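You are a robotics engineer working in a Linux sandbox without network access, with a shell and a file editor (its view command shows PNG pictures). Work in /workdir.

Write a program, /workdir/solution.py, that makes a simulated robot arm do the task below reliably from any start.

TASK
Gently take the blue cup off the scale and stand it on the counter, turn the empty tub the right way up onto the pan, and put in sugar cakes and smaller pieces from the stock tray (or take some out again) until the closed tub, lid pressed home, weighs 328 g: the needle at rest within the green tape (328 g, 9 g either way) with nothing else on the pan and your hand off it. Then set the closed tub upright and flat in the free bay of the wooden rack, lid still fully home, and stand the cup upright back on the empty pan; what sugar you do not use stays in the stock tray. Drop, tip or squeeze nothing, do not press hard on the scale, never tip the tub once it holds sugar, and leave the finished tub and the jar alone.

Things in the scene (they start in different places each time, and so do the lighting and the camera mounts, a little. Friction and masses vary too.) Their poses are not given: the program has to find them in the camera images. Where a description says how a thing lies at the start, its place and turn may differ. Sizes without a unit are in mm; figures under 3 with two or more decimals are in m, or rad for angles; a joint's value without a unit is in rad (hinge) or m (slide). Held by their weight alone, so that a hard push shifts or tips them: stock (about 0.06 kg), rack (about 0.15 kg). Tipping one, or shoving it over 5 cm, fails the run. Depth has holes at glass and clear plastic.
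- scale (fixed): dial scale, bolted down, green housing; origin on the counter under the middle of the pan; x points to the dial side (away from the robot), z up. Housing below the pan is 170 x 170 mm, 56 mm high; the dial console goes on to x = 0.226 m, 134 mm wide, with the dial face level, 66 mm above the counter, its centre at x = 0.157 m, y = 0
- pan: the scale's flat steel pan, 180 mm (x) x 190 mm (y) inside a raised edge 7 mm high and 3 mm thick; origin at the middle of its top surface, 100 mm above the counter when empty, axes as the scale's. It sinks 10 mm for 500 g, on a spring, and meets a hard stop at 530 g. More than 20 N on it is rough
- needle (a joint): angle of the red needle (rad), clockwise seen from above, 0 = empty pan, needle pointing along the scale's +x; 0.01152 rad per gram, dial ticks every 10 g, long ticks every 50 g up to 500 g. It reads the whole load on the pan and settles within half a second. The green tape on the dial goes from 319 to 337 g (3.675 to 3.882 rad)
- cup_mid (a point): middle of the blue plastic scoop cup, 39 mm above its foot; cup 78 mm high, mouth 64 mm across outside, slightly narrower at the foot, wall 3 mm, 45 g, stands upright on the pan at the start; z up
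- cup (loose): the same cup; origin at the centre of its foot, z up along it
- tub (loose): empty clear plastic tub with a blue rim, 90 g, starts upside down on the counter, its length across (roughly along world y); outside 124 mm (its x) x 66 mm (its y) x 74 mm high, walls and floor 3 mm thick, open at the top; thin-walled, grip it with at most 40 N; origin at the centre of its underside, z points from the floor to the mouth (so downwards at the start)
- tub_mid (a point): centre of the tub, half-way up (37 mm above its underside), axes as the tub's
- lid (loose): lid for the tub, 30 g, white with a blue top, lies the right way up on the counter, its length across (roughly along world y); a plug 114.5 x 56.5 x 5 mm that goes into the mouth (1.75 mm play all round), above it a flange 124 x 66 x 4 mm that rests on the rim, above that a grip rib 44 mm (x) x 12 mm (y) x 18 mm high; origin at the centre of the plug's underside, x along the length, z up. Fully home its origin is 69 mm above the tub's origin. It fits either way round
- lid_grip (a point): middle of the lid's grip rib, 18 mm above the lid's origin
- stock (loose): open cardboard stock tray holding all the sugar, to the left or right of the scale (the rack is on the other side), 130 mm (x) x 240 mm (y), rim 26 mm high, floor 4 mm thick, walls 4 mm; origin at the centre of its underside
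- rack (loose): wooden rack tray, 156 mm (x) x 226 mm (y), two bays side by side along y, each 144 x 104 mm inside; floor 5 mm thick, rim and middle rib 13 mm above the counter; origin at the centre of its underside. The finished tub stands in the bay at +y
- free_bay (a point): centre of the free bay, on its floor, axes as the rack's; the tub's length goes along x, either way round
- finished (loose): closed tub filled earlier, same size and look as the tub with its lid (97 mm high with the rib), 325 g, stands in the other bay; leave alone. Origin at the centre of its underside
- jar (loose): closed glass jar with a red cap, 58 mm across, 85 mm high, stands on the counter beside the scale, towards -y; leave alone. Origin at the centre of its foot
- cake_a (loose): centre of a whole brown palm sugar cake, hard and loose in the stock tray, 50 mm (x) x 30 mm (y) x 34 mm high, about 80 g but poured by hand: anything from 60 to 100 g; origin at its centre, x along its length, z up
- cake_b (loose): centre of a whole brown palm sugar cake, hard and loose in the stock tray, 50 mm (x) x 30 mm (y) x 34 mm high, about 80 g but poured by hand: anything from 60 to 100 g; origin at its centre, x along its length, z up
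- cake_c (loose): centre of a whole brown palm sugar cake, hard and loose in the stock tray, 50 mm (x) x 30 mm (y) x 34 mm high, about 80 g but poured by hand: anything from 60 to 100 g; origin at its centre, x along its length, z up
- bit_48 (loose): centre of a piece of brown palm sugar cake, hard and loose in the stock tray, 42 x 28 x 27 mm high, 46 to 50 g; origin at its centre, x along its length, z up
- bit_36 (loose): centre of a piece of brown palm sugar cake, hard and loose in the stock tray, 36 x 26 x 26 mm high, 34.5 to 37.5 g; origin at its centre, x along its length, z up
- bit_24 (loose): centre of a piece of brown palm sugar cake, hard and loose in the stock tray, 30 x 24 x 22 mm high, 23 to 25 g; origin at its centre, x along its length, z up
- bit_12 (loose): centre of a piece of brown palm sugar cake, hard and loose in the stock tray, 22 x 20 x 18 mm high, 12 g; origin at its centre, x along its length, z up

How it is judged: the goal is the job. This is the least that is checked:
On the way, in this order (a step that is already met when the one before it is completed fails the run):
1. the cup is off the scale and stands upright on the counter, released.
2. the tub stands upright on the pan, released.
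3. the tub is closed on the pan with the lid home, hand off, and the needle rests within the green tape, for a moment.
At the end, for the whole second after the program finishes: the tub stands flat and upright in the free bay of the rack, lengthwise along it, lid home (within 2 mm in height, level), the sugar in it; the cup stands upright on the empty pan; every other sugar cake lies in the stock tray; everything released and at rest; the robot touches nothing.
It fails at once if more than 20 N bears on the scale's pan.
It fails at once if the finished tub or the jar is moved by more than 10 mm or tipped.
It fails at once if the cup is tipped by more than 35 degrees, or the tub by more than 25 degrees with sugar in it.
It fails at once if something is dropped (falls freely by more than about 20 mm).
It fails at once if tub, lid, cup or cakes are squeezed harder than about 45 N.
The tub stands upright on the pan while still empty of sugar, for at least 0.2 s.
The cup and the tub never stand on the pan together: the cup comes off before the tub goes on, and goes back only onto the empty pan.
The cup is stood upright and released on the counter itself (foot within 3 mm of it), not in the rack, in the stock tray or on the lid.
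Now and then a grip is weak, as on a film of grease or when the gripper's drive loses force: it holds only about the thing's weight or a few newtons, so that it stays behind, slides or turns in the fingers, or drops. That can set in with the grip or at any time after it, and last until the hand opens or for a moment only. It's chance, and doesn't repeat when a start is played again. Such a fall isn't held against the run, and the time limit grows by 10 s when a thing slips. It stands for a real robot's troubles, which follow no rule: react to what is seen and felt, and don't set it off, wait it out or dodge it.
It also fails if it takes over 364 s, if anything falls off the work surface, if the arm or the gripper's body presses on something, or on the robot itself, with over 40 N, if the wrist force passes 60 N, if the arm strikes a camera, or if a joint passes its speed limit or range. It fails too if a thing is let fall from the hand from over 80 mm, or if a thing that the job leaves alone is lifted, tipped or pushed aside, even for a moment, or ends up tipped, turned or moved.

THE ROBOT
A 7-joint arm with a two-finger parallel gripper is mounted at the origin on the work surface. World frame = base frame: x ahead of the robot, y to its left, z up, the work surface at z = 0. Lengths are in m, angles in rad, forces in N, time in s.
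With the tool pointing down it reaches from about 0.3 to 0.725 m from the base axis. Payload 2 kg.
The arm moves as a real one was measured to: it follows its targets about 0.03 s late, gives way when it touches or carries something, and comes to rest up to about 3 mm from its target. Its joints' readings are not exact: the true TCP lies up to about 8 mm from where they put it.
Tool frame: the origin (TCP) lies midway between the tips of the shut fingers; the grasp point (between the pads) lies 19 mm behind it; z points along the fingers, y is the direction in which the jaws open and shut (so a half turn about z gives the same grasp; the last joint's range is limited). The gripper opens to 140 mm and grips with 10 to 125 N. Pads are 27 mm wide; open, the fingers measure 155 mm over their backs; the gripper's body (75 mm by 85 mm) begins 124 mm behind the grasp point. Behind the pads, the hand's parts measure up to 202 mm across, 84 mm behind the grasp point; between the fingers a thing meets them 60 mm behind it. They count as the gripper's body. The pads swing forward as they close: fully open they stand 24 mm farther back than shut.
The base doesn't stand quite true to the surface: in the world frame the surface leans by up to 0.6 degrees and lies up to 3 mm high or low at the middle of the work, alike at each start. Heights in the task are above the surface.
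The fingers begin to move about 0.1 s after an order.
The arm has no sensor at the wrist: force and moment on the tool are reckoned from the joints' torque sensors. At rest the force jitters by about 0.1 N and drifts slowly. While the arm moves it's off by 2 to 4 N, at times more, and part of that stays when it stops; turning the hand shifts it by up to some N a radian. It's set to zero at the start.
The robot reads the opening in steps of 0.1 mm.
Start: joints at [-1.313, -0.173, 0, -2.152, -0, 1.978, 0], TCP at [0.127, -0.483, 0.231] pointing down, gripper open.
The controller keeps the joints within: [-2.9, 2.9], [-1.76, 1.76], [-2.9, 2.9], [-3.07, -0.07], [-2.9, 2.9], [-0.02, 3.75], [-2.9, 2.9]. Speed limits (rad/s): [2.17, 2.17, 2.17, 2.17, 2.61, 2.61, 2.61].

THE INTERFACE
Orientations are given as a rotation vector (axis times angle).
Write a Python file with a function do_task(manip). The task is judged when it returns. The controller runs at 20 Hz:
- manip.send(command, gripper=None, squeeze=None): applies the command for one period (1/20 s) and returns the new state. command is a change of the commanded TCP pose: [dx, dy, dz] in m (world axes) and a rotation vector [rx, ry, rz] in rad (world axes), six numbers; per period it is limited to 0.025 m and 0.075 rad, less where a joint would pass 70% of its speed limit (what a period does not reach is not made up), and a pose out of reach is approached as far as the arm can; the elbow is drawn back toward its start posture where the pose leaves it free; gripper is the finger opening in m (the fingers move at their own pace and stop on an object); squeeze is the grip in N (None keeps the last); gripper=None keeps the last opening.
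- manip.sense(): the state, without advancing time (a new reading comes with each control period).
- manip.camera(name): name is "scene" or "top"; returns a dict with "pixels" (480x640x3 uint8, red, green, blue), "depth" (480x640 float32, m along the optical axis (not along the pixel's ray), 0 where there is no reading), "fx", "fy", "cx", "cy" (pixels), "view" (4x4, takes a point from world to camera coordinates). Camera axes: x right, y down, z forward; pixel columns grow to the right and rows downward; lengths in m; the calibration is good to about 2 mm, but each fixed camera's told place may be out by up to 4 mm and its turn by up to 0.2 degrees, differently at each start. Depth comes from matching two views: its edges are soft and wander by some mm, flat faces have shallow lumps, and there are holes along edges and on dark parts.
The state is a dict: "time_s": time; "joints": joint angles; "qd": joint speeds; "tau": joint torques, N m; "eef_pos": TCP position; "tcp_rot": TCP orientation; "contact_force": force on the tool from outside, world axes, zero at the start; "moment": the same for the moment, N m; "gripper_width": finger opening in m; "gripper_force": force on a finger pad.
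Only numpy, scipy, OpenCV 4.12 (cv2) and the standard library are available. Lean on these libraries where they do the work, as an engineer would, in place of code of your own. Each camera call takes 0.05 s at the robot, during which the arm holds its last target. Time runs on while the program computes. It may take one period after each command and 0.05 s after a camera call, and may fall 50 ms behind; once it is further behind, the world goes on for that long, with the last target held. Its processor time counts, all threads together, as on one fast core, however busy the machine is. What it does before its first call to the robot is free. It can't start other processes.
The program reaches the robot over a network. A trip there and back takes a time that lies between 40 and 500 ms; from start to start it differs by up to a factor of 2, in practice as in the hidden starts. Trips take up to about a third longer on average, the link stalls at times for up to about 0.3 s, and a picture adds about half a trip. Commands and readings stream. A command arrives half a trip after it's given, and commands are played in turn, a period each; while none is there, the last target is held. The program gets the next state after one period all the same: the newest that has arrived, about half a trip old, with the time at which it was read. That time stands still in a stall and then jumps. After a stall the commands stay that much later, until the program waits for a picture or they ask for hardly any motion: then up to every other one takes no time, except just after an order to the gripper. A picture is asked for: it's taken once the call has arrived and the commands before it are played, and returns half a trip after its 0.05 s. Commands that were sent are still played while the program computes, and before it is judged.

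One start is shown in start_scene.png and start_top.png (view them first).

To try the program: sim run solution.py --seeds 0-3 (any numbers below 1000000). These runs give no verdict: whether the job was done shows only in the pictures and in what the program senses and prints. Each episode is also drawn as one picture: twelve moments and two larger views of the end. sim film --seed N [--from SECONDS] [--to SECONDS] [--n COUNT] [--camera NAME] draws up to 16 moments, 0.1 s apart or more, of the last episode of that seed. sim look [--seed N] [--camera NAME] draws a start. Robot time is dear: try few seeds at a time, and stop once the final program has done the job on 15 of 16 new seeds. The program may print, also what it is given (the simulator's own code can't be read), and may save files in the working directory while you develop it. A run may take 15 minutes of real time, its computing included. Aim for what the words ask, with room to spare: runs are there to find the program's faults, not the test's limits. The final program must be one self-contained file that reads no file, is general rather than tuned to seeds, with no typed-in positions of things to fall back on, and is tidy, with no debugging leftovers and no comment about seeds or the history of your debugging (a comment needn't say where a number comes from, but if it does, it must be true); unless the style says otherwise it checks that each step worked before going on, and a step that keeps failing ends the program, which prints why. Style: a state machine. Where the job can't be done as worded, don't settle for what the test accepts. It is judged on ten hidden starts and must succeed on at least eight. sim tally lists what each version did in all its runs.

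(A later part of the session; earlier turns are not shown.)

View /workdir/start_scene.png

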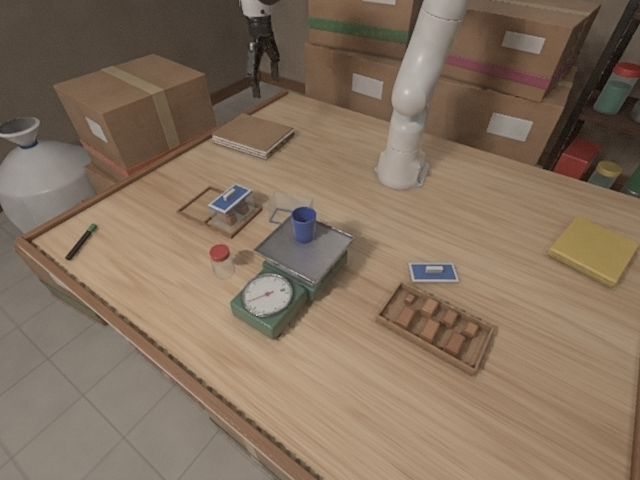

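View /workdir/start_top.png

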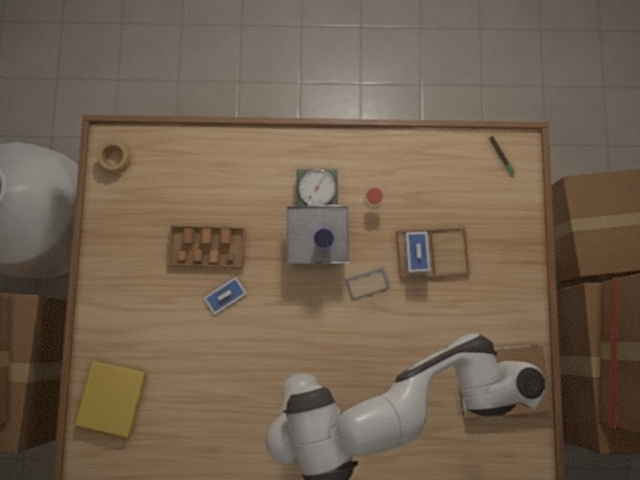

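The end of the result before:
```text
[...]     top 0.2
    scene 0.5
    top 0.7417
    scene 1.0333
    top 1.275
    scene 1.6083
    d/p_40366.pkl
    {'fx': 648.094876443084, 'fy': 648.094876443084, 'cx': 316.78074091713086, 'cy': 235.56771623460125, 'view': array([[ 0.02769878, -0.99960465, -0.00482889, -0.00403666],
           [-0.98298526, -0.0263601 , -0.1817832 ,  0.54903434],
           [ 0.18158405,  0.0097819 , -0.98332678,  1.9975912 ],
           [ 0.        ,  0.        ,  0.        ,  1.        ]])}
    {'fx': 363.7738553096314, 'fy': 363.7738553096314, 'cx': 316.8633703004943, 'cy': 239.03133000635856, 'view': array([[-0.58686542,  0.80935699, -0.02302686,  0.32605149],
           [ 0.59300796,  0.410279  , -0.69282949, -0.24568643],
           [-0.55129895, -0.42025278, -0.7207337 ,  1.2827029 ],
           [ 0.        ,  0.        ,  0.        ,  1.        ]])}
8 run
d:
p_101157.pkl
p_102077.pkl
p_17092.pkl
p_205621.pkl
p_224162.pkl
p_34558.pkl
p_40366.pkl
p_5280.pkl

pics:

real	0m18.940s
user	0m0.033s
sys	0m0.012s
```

```bash
cd /workdir; i=0; for k in 101157 102077 224162 5280 17092 34558 205621 40366; do mv d/p_$k.pkl d/s$i.pkl; i=$((i+1)); done
cat > u.py <<'E'
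import numpy as np, cv2, pickle
def load(i): return pickle.load(open(f'd/s{i}.pkl','rb'))
def proj(c,P):
    Q=P@c['view'][:3,:3].T+c['view'][:3,3]
    return np.stack([c['fx']*Q[...,0]/Q[...,2]+c['cx'],c['fy']*Q[...,1]/Q[...,2]+c['cy']],-1)
def ortho(c,img,z=0,x=(0.2,0.85),y=(-.55,.55),r=0.001):
    X,Y=np.meshgrid(np.arange(x[1],x[0],-r),np.arange(y[1],y[0],-r),indexing='ij')
    uv=proj(c,np.stack([X,Y,0*X+z],-1)).astype(np.float32)
    return cv2.remap(img,uv[...,0],uv[...,1],cv2.INTER_CUBIC)
def cloud(c,d=None):
    d=c['depth'] if d is None else d
    v,u=np.mgrid[:480,:640]
    Q=np.stack([(u-c['cx'])/c['fx']*d,(v-c['cy'])/c['fy']*d,d],-1)
    return (Q-c['view'][:3,3])@c['view'][:3,:3]
E
python3 -c "
from u import *
ims=[]
for i in range(8):
    d=load(i); c=d['top'][0]
    ims.append(ortho(c,c['pixels'],r=0.00125))
cv2.imwrite('pics/a.png',np.vstack([np.hstack(ims[i:i+2]) for i in range(0,8,2)])[...,::-1])
d=load(0)
rows=[]
for n,(a,b,e,f) in (('top',(150,330,150,490)),('scene',(175,380,170,510))):
    c=d[n][0]; im=np.mean([k['pixels'] for k in d[n]],0).astype(np.uint8)
    z=cloud(c)[...,2]; zi=cv2.applyColorMap(np.clip((z+.01)/.13*255,0,255).astype(np.uint8),cv2.COLORMAP_TURBO); zi[c['depth']==0]=0
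    cv2.imwrite(f'pics/{n}.png',cv2.resize(np.vstack([im[a:b,e:f,::-1],zi[a:b,e:f]]),None,fx=4,fy=4,interpolation=cv2.INTER_NEAREST))
    print(np.std(d[n][0]['pixels'].astype(float)-d[n][1]['pixels']), np.median(abs(d[n][0]['depth']-d[n][1]['depth'])))
"
```

View /workdir/pics/a.png

View /workdir/pics/top.png

View /workdir/pics/scene.png

```text
3.7794963141894122 0.007657051
2.2815698770368535 0.0028694868
```

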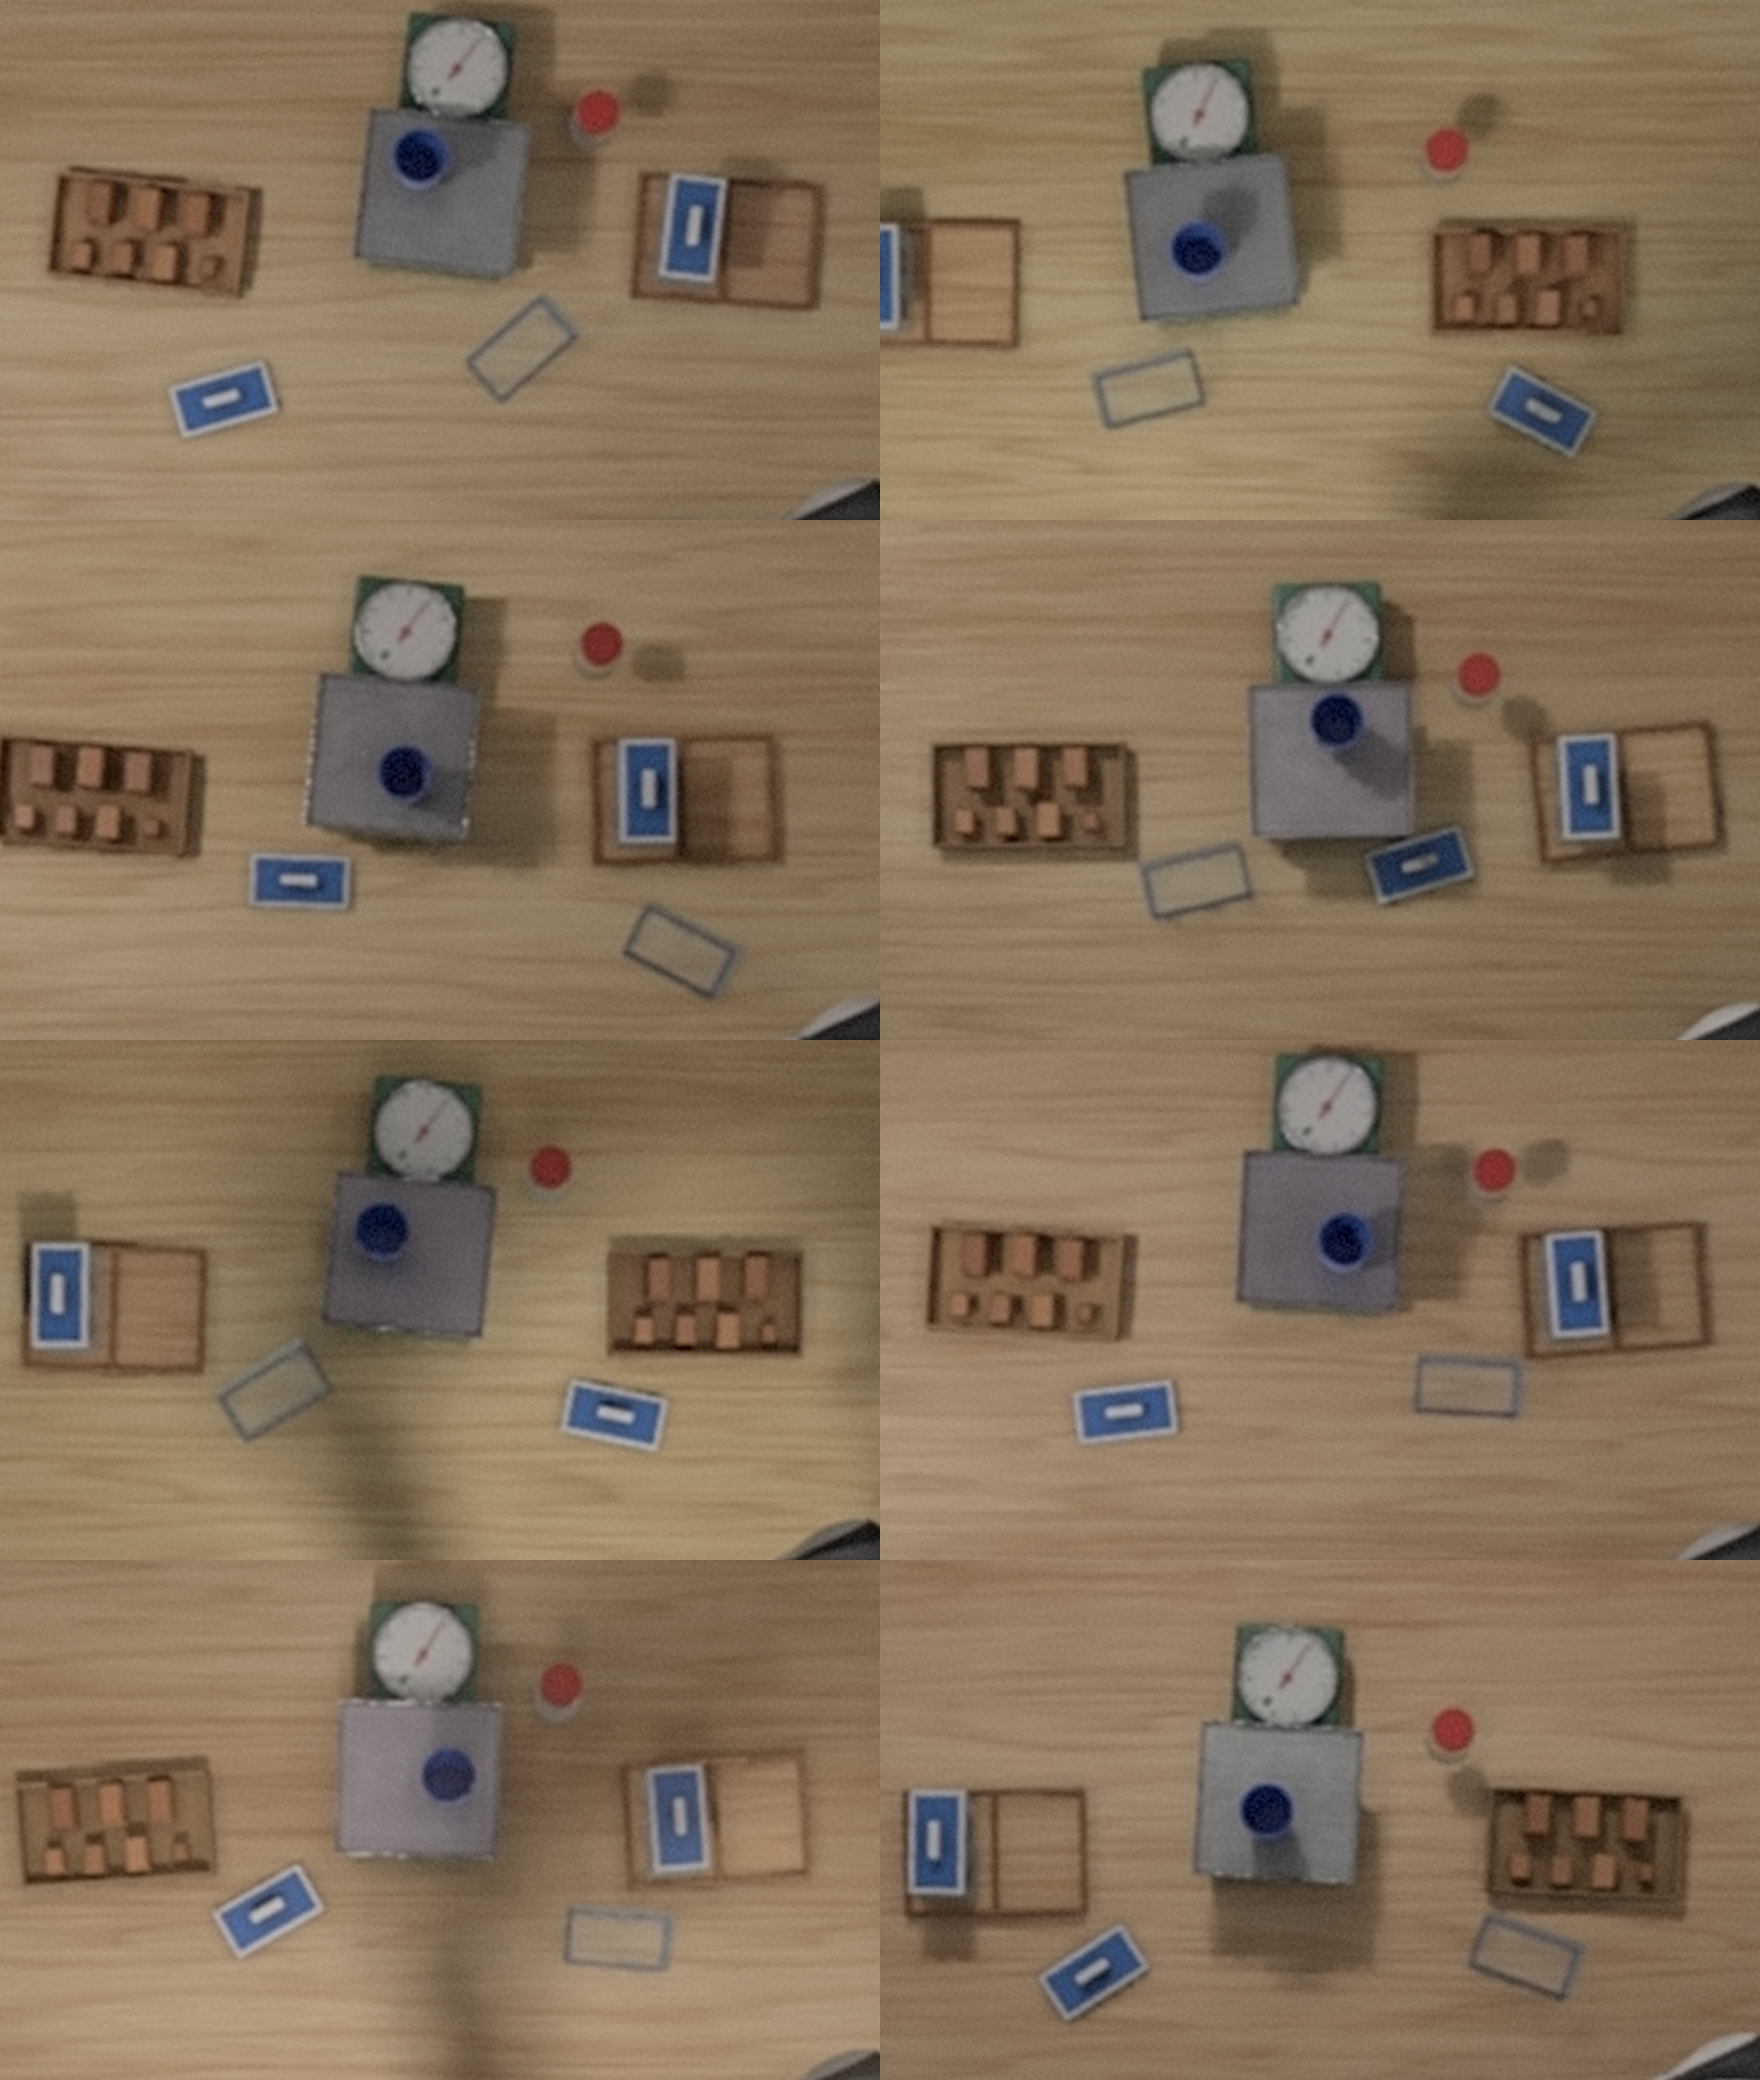

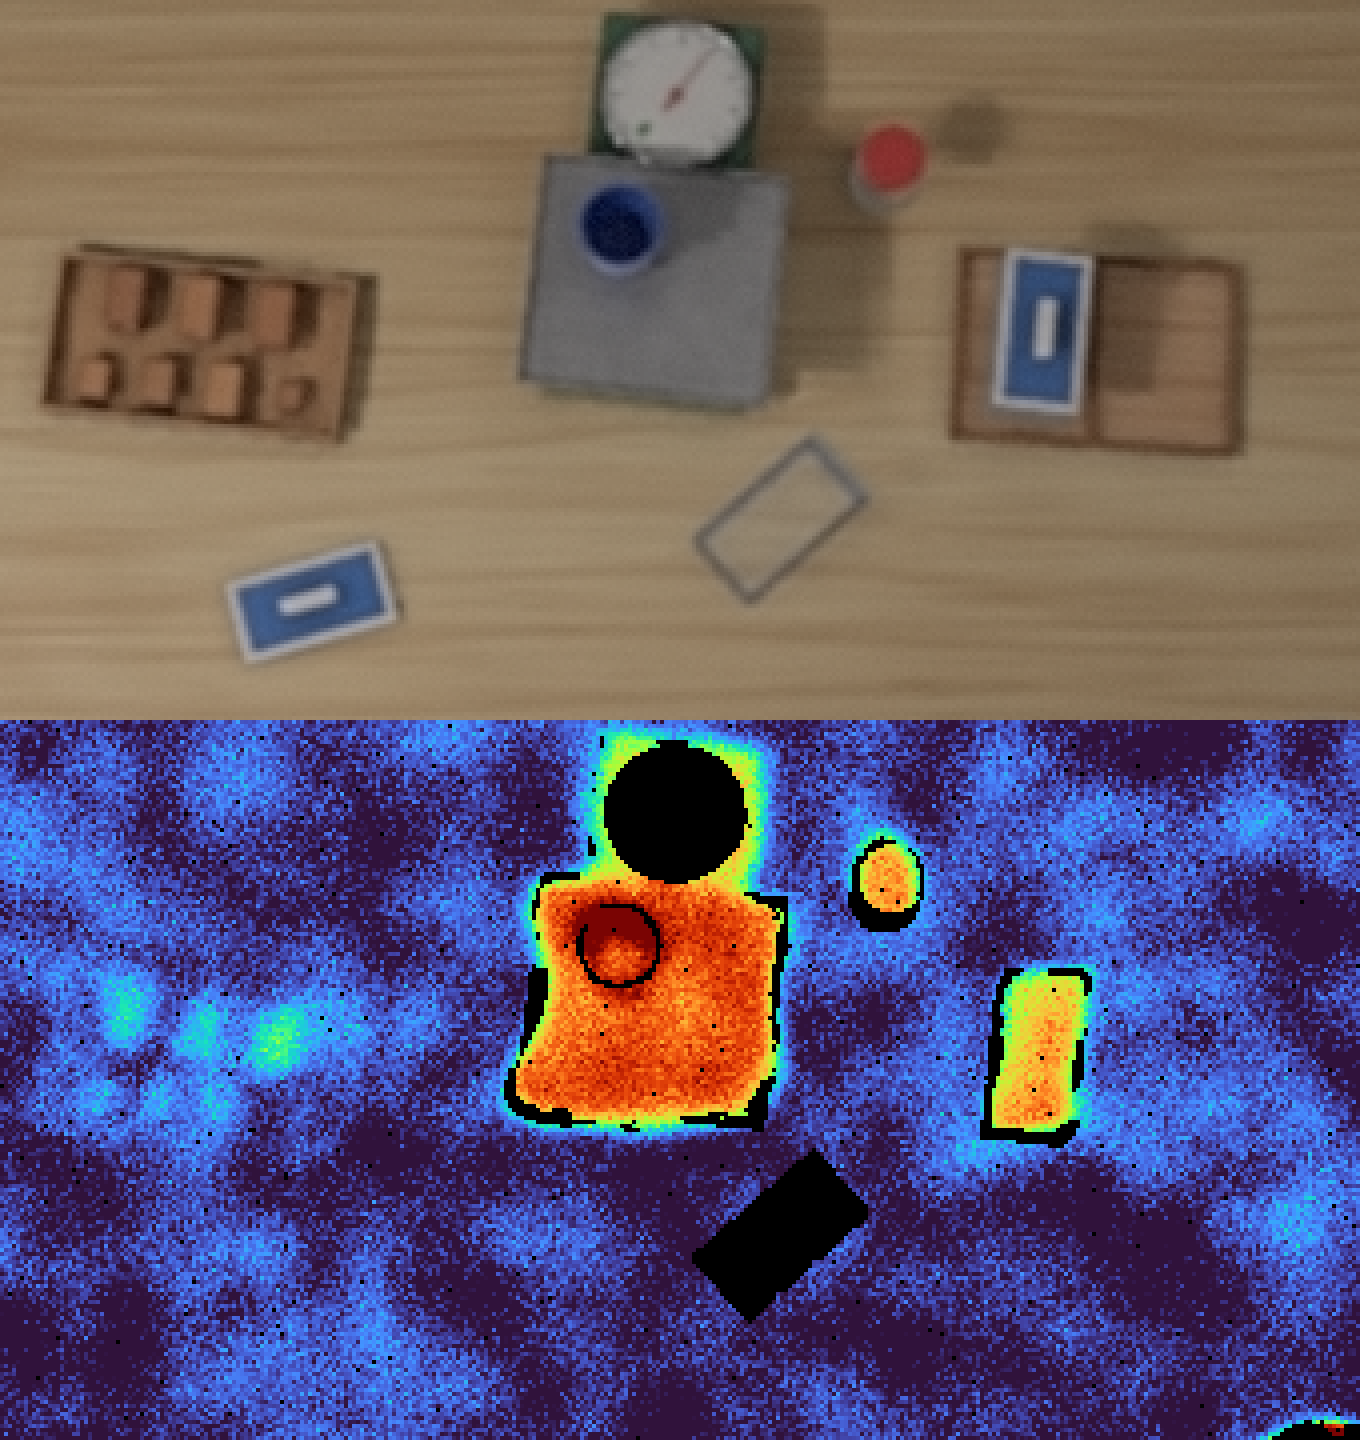

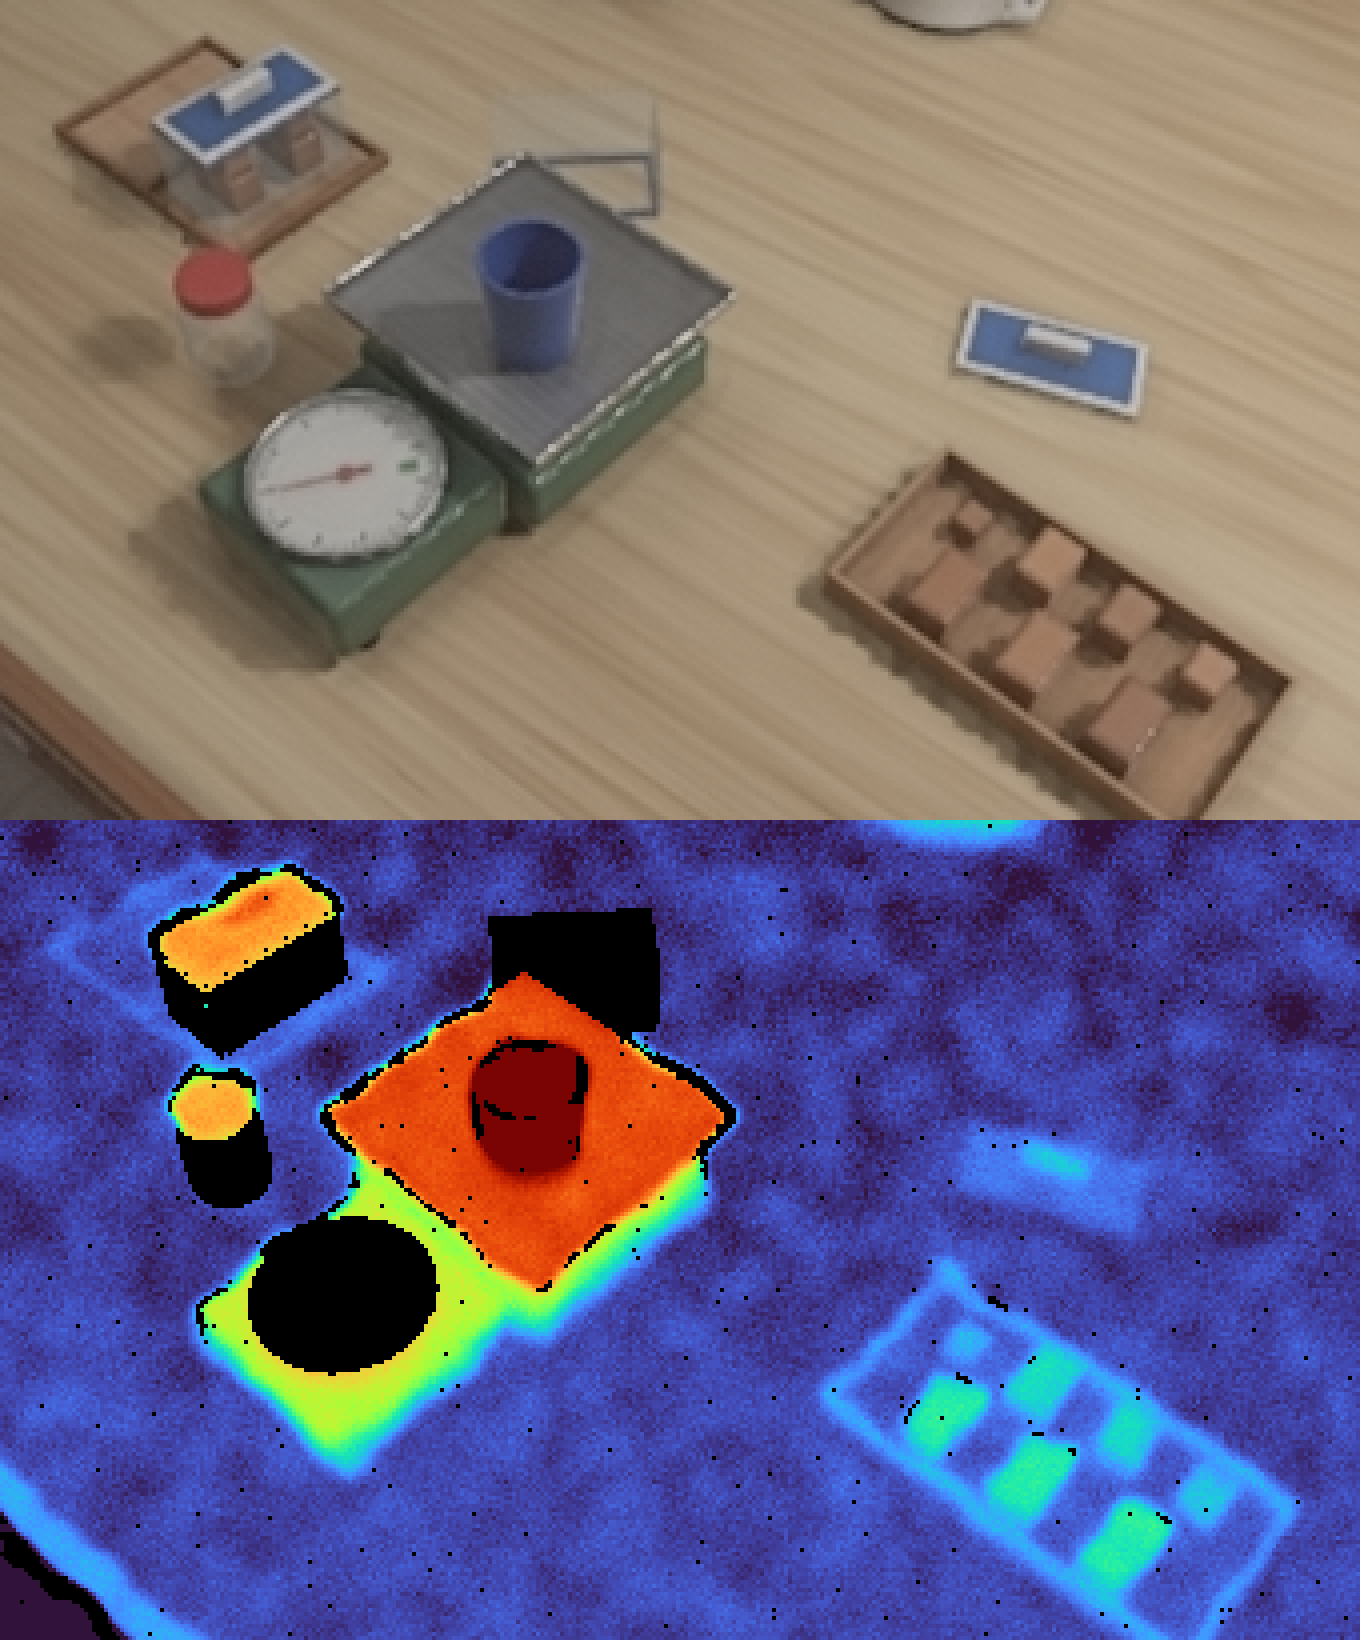

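```bash
cd /workdir; cat > probe2.py <<'E'
import numpy as np, pickle
from scipy.spatial.transform import Rotation as Ro
def tool(yaw,tilt=0):
    return Ro.from_euler('z',yaw)*Ro.from_euler('y',-tilt)*Ro.from_euler('x',np.pi)
def do_task(m):
    s=m.sense(); P=[s['eef_pos'].copy(),Ro.from_rotvec(s['tcp_rot'])]; log=[]; shots=[]
    def send(p,r,**k):
        s=m.send(np.r_[p-P[0],(r*P[1].inv()).as_rotvec()],**k); P[0]=p;P[1]=r; log.append((p,r.as_rotvec(),s,len(shots))); return s
    def wait(n,**k):
        for i in range(n): s=send(P[0],P[1],**k); k={}
        return s
    def move(p,r,v=.3,w=1.):
        p0,r0=P; p=np.array(p,float); rv=(r*r0.inv()).as_rotvec()
        n=int(max(np.linalg.norm(p-p0)/v,np.linalg.norm(rv)/w,.3)*1.57*20)
        for i in range(1,n+1):
            u=.5-.5*np.cos(np.pi*i/n); send(p0+u*(p-p0),Ro.from_rotvec(u*rv)*r0)
    def shot(tag):
        wait(10); a=m.camera('scene'); b=m.camera('top'); s=wait(1); shots.append((tag,a,b,s,P[0],P[1].as_rotvec()))
        print(tag,round(s['time_s'],1),np.round((s['eef_pos']-P[0])*1e3,1),np.round(s['joints'],2),np.round(s['contact_force'],1),s['gripper_width'],s['gripper_force'])
    shot('bg')
    move([.4,-.3,.35],tool(-.6)); move([.66,.14,.40],tool(.6))
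    for g in(.14,.066,.03,0):
        wait(25,gripper=g,squeeze=20); shot('geo')
    for p,y,t in[((.55,.35,.12),.6,.7),((.55,.35,.12),0,0),((.55,.35,.25),1.57,.7),((.58,0,.24),0,.7),((.58,0,.24),0,0),((.58,0,.24),-1.57,.7),((.55,-.35,.2),-.6,.7),((.55,-.35,.15),0,0),((.38,-.25,.15),-1.57,.75),((.38,-.25,.15),-1.57,-.75),((.38,.25,.15),1.57,.75),((.38,.25,.15),1.57,-.75)]:
        if p==(.38,.25,.15) and t>0: move((.38,0,.25),tool(0))
        move(p,tool(y,t)); shot('cal')
    move([.42,.15,.15],tool(0)); move([.42,.15,.02],tool(0)); shot('low')
    f0=wait(1)['contact_force'][2]
    for i in range(150):
        s=send(P[0]-[0,0,.0003],P[1])
        if s['contact_force'][2]-f0>10: break
    shot('touch'); move([.42,.15,.02],tool(0)); shot('low')
    pickle.dump((log,shots),open('d/q_%d.pkl'%int(abs(shots[0][2]['view'][0,3])*1e7),'wb'))
E
time sim run probe2.py --seeds 0; ls pics d
```

```text
seed 0: stopped at 77.31 s: the program stopped with an error, or used up its computing time (77.31 s)
  peaks (forces smoothed over 0.04 s; joint_speed as a share of its limit): {'wrist_N': 9.45, 'joint_speed': 0.78}
  printed:
    Traceback (most recent call last):
      File "/workdir/probe2.py", line 33, in do_task
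        pickle.dump((log,shots),open('d/q_%d.pkl'%int(abs(shots[0][2]['view'][0,3])*1e7),'wb'))
        ~~~~~~~~~~~^^^^^^^^^^^^^^^^^^^^^^^^^^^^^^^^^^^^^^^^^^^^^^^^^^^^^^^^^^^^^^^^^^^^^^^^^^^^
    OSError: [Errno 27] File too large
    bg 1.2 [ 0. -0. -0.] [-1.31 -0.17  0.   -2.15 -0.    1.98 -0.  ] [ 0.1 -0.3  0. ] 0.139965 0.0
    geo 8.4 [-0.1 -1.5 -0.7] [ 0.17  0.68  0.1  -0.5  -0.06  1.18 -0.37] [-10.6  -9.   -1.4] 0.139965 0.0
    geo 11.0 [-0.  -1.5 -0.6] [ 0.2   0.68  0.03 -0.5  -0.02  1.18 -0.39] [-11.2 -10.1  -0.7] 0.066045 0.0
    geo 13.6 [-0.  -1.5 -0.7] [ 0.2   0.68  0.01 -0.5  -0.01  1.18 -0.39] [-11.3 -10.1  -0.8] 0.03003 0.0
    geo 16.2 [-0.  -1.5 -0.7] [ 0.2   0.68  0.01 -0.5  -0.01  1.18 -0.39] [-11.4  -9.9  -0.8] 0.0 0.0
    cal 19.4 [  9.1 -16.5  20.5] [ 0.45  0.04  0.19 -2.49  0.73  3.2  -0.7 ] [-9.6 -8.5 -5.7] 0.0 0.0
    cal 22.1 [  9.6 -14.1  20.7] [ 0.56  0.36 -0.03 -1.7   0.03  2.05  0.49] [-11.3  -3.8  -0.7] 0.0 0.0
    cal 26.5 [  9.5 -14.8  20.6] [ 0.25  0.08  0.   -1.93  0.77  2.06 -1.71] [ -5.9 -15.   -4.8] 0.0 0.0
    cal 30.6 [  8.6 -14.3  21.1] [-0.2  -0.42  0.2  -2.65  0.37  2.91 -0.35] [-7.8 -3.  -6.3] 0.0 0.0
    cal 33.2 [  9.3 -14.6  20.5] [-0.21  0.11  0.19 -1.74 -0.01  1.83 -0.05] [-11.4  -4.9   0.6] 0.0 0.0
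    cal 37.3 [  8.9 -14.2  20.5] [ 0.26  0.22  0.08 -1.73 -0.67  1.67  2.04] [ 0.5 -2.5 -5.5] 0.0 0.0
    cal 40.6 [  8.4 -12.8  21.4] [-0.07 -0.12 -0.55 -2.46 -0.31  3.04  0.24] [-5.2 -1.2 -5.8] 0.0 0.0
    cal 43.4 [  9.5 -13.2  20.7] [-0.33  0.42 -0.3  -1.56  0.13  1.93 -0.68] [-10.6  -4.4   0.2] 0.0 0.0
    cal 47.5 [  9.9 -12.6  20.4] [-0.46 -0.35  0.26 -2.66 -0.88  2.29  1.94] [ 2.4 -3.6 -6.3] 0.0 0.0
    cal 51.2 [ 10.1 -13.1  20.9] [-0.79  0.38 -0.16 -1.72  0.49  1.44  0.49] [ 0.7 -1.8  4.4] 0.0 0.0
    cal 57.9 [  9.7 -14.2  21. ] [ 0.49 -0.35 -0.37 -2.65  0.8   2.24 -2.01] [ -6.6 -14.7  -4.7] 0.0 0.0
    cal 61.7 [ 10.5 -13.5  20.8] [ 0.76  0.33  0.15 -1.79 -0.48  1.46 -0.57] [ -5.1 -16.7   5.5] 0.0 0.0
    low 66.4 [  9.7 -14.1  21.6] [ 0.41 -0.04 -0.11 -2.54  0.02  2.49  0.26] [-9.9 -5.1 -1.1] 0.0 0.0
    touch 75.4 [  9.2 -14.2  25.4] [ 0.31  0.07 -0.01 -2.55  0.03  2.6   0.25] [-13.5  -5.2  10.4] 0.0 4.557696275278431
    low 77.2 [  9.7 -13.2  20.7] [ 0.31 -0.03 -0.01 -2.54  0.03  2.49  0.25] [-11.8  -4.5  -0.2] 0.0 0.0
seed 0 drawn, picture: /workdir/pics/film_9_0.png
1 run
d:
q_101157.pkl
s0.pkl
s1.pkl
s2.pkl
s3.pkl
s4.pkl
s5.pkl
s6.pkl
s7.pkl

pics:
a.png
film_9_0.png
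scene.png
top.png

real	1m28.145s
user	0m0.040s
sys	0m0.001s
```

View /workdir/pics/film_9_0.png

```bash
cd /workdir; ls -la d; df -h . | tail -1; python3 -c "import matplotlib; print(matplotlib.__version__)"; sim film --seed 0 --from 8 --to 16 --n 4 --camera xx
```

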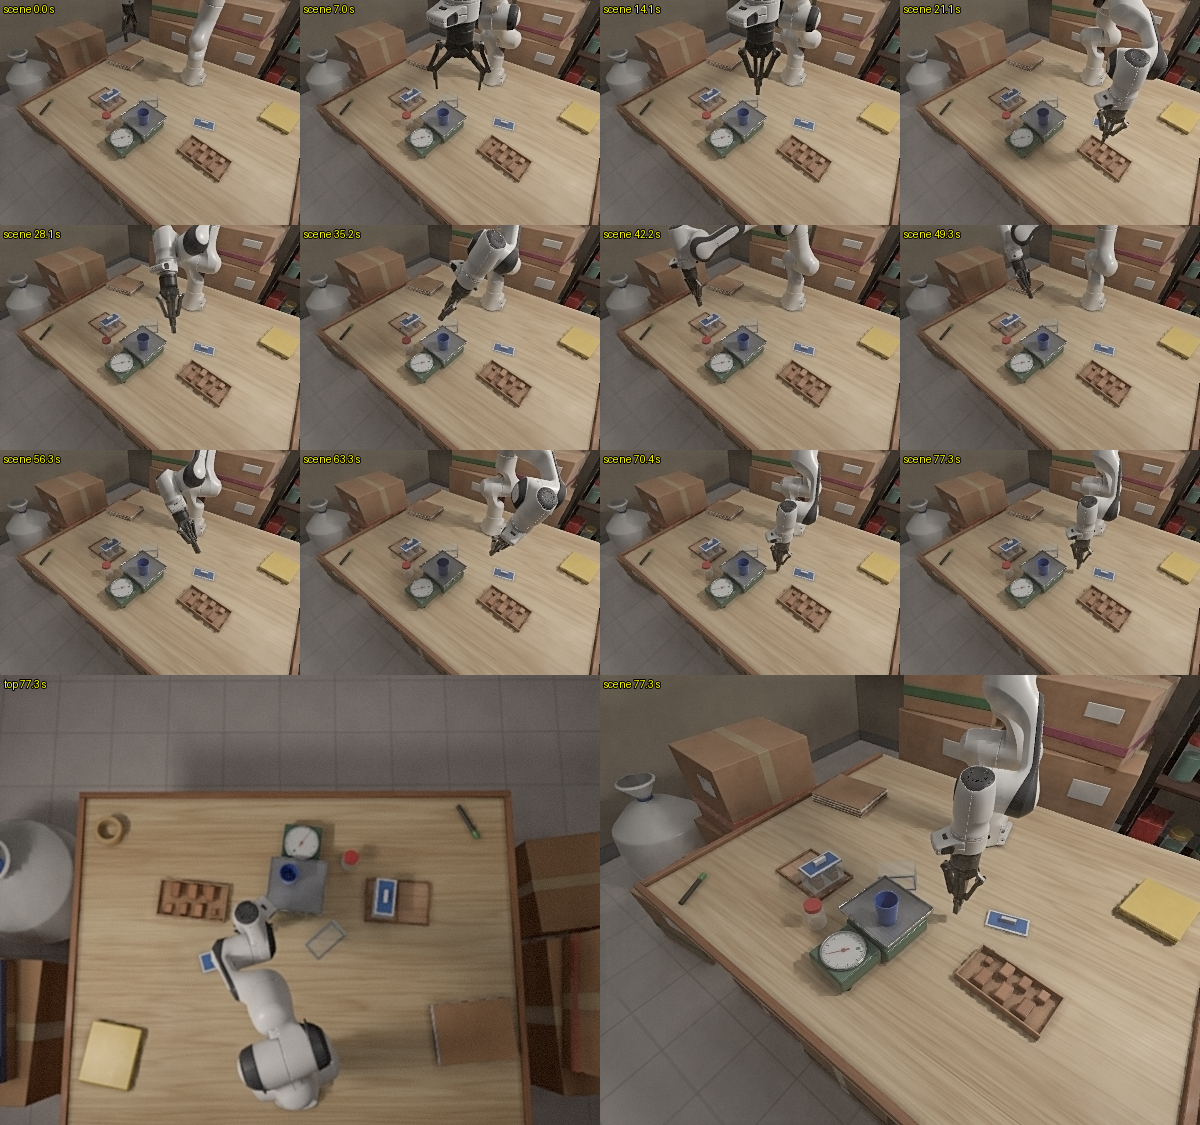

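```text
total 166376
drwxr-xr-x 2 agent agent     4096 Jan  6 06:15 .
drwxr-xr-x 4 agent agent     4096 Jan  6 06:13 ..
-rw-r--r-- 1 agent agent 67108864 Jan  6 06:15 q_101157.pkl
-rw-r--r-- 1 agent agent 12905107 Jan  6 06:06 s0.pkl
-rw-r--r-- 1 agent agent 12905107 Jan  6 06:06 s1.pkl
-rw-r--r-- 1 agent agent 12905107 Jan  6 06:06 s2.pkl
-rw-r--r-- 1 agent agent 12905107 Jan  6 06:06 s3.pkl
-rw-r--r-- 1 agent agent 12905107 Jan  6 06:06 s4.pkl
-rw-r--r-- 1 agent agent 12905107 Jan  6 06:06 s5.pkl
-rw-r--r-- 1 agent agent 12905107 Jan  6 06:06 s6.pkl
-rw-r--r-- 1 agent agent 12905107 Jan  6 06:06 s7.pkl
/dev/vda        252G  2.0G   80G   3% /
Traceback (most recent call last):
  File "<string>", line 1, in <module>
    import matplotlib; print(matplotlib.__version__)
    ^^^^^^^^^^^^^^^^^
ModuleNotFoundError: No module named 'matplotlib'
refused: cameras: scene, top
```

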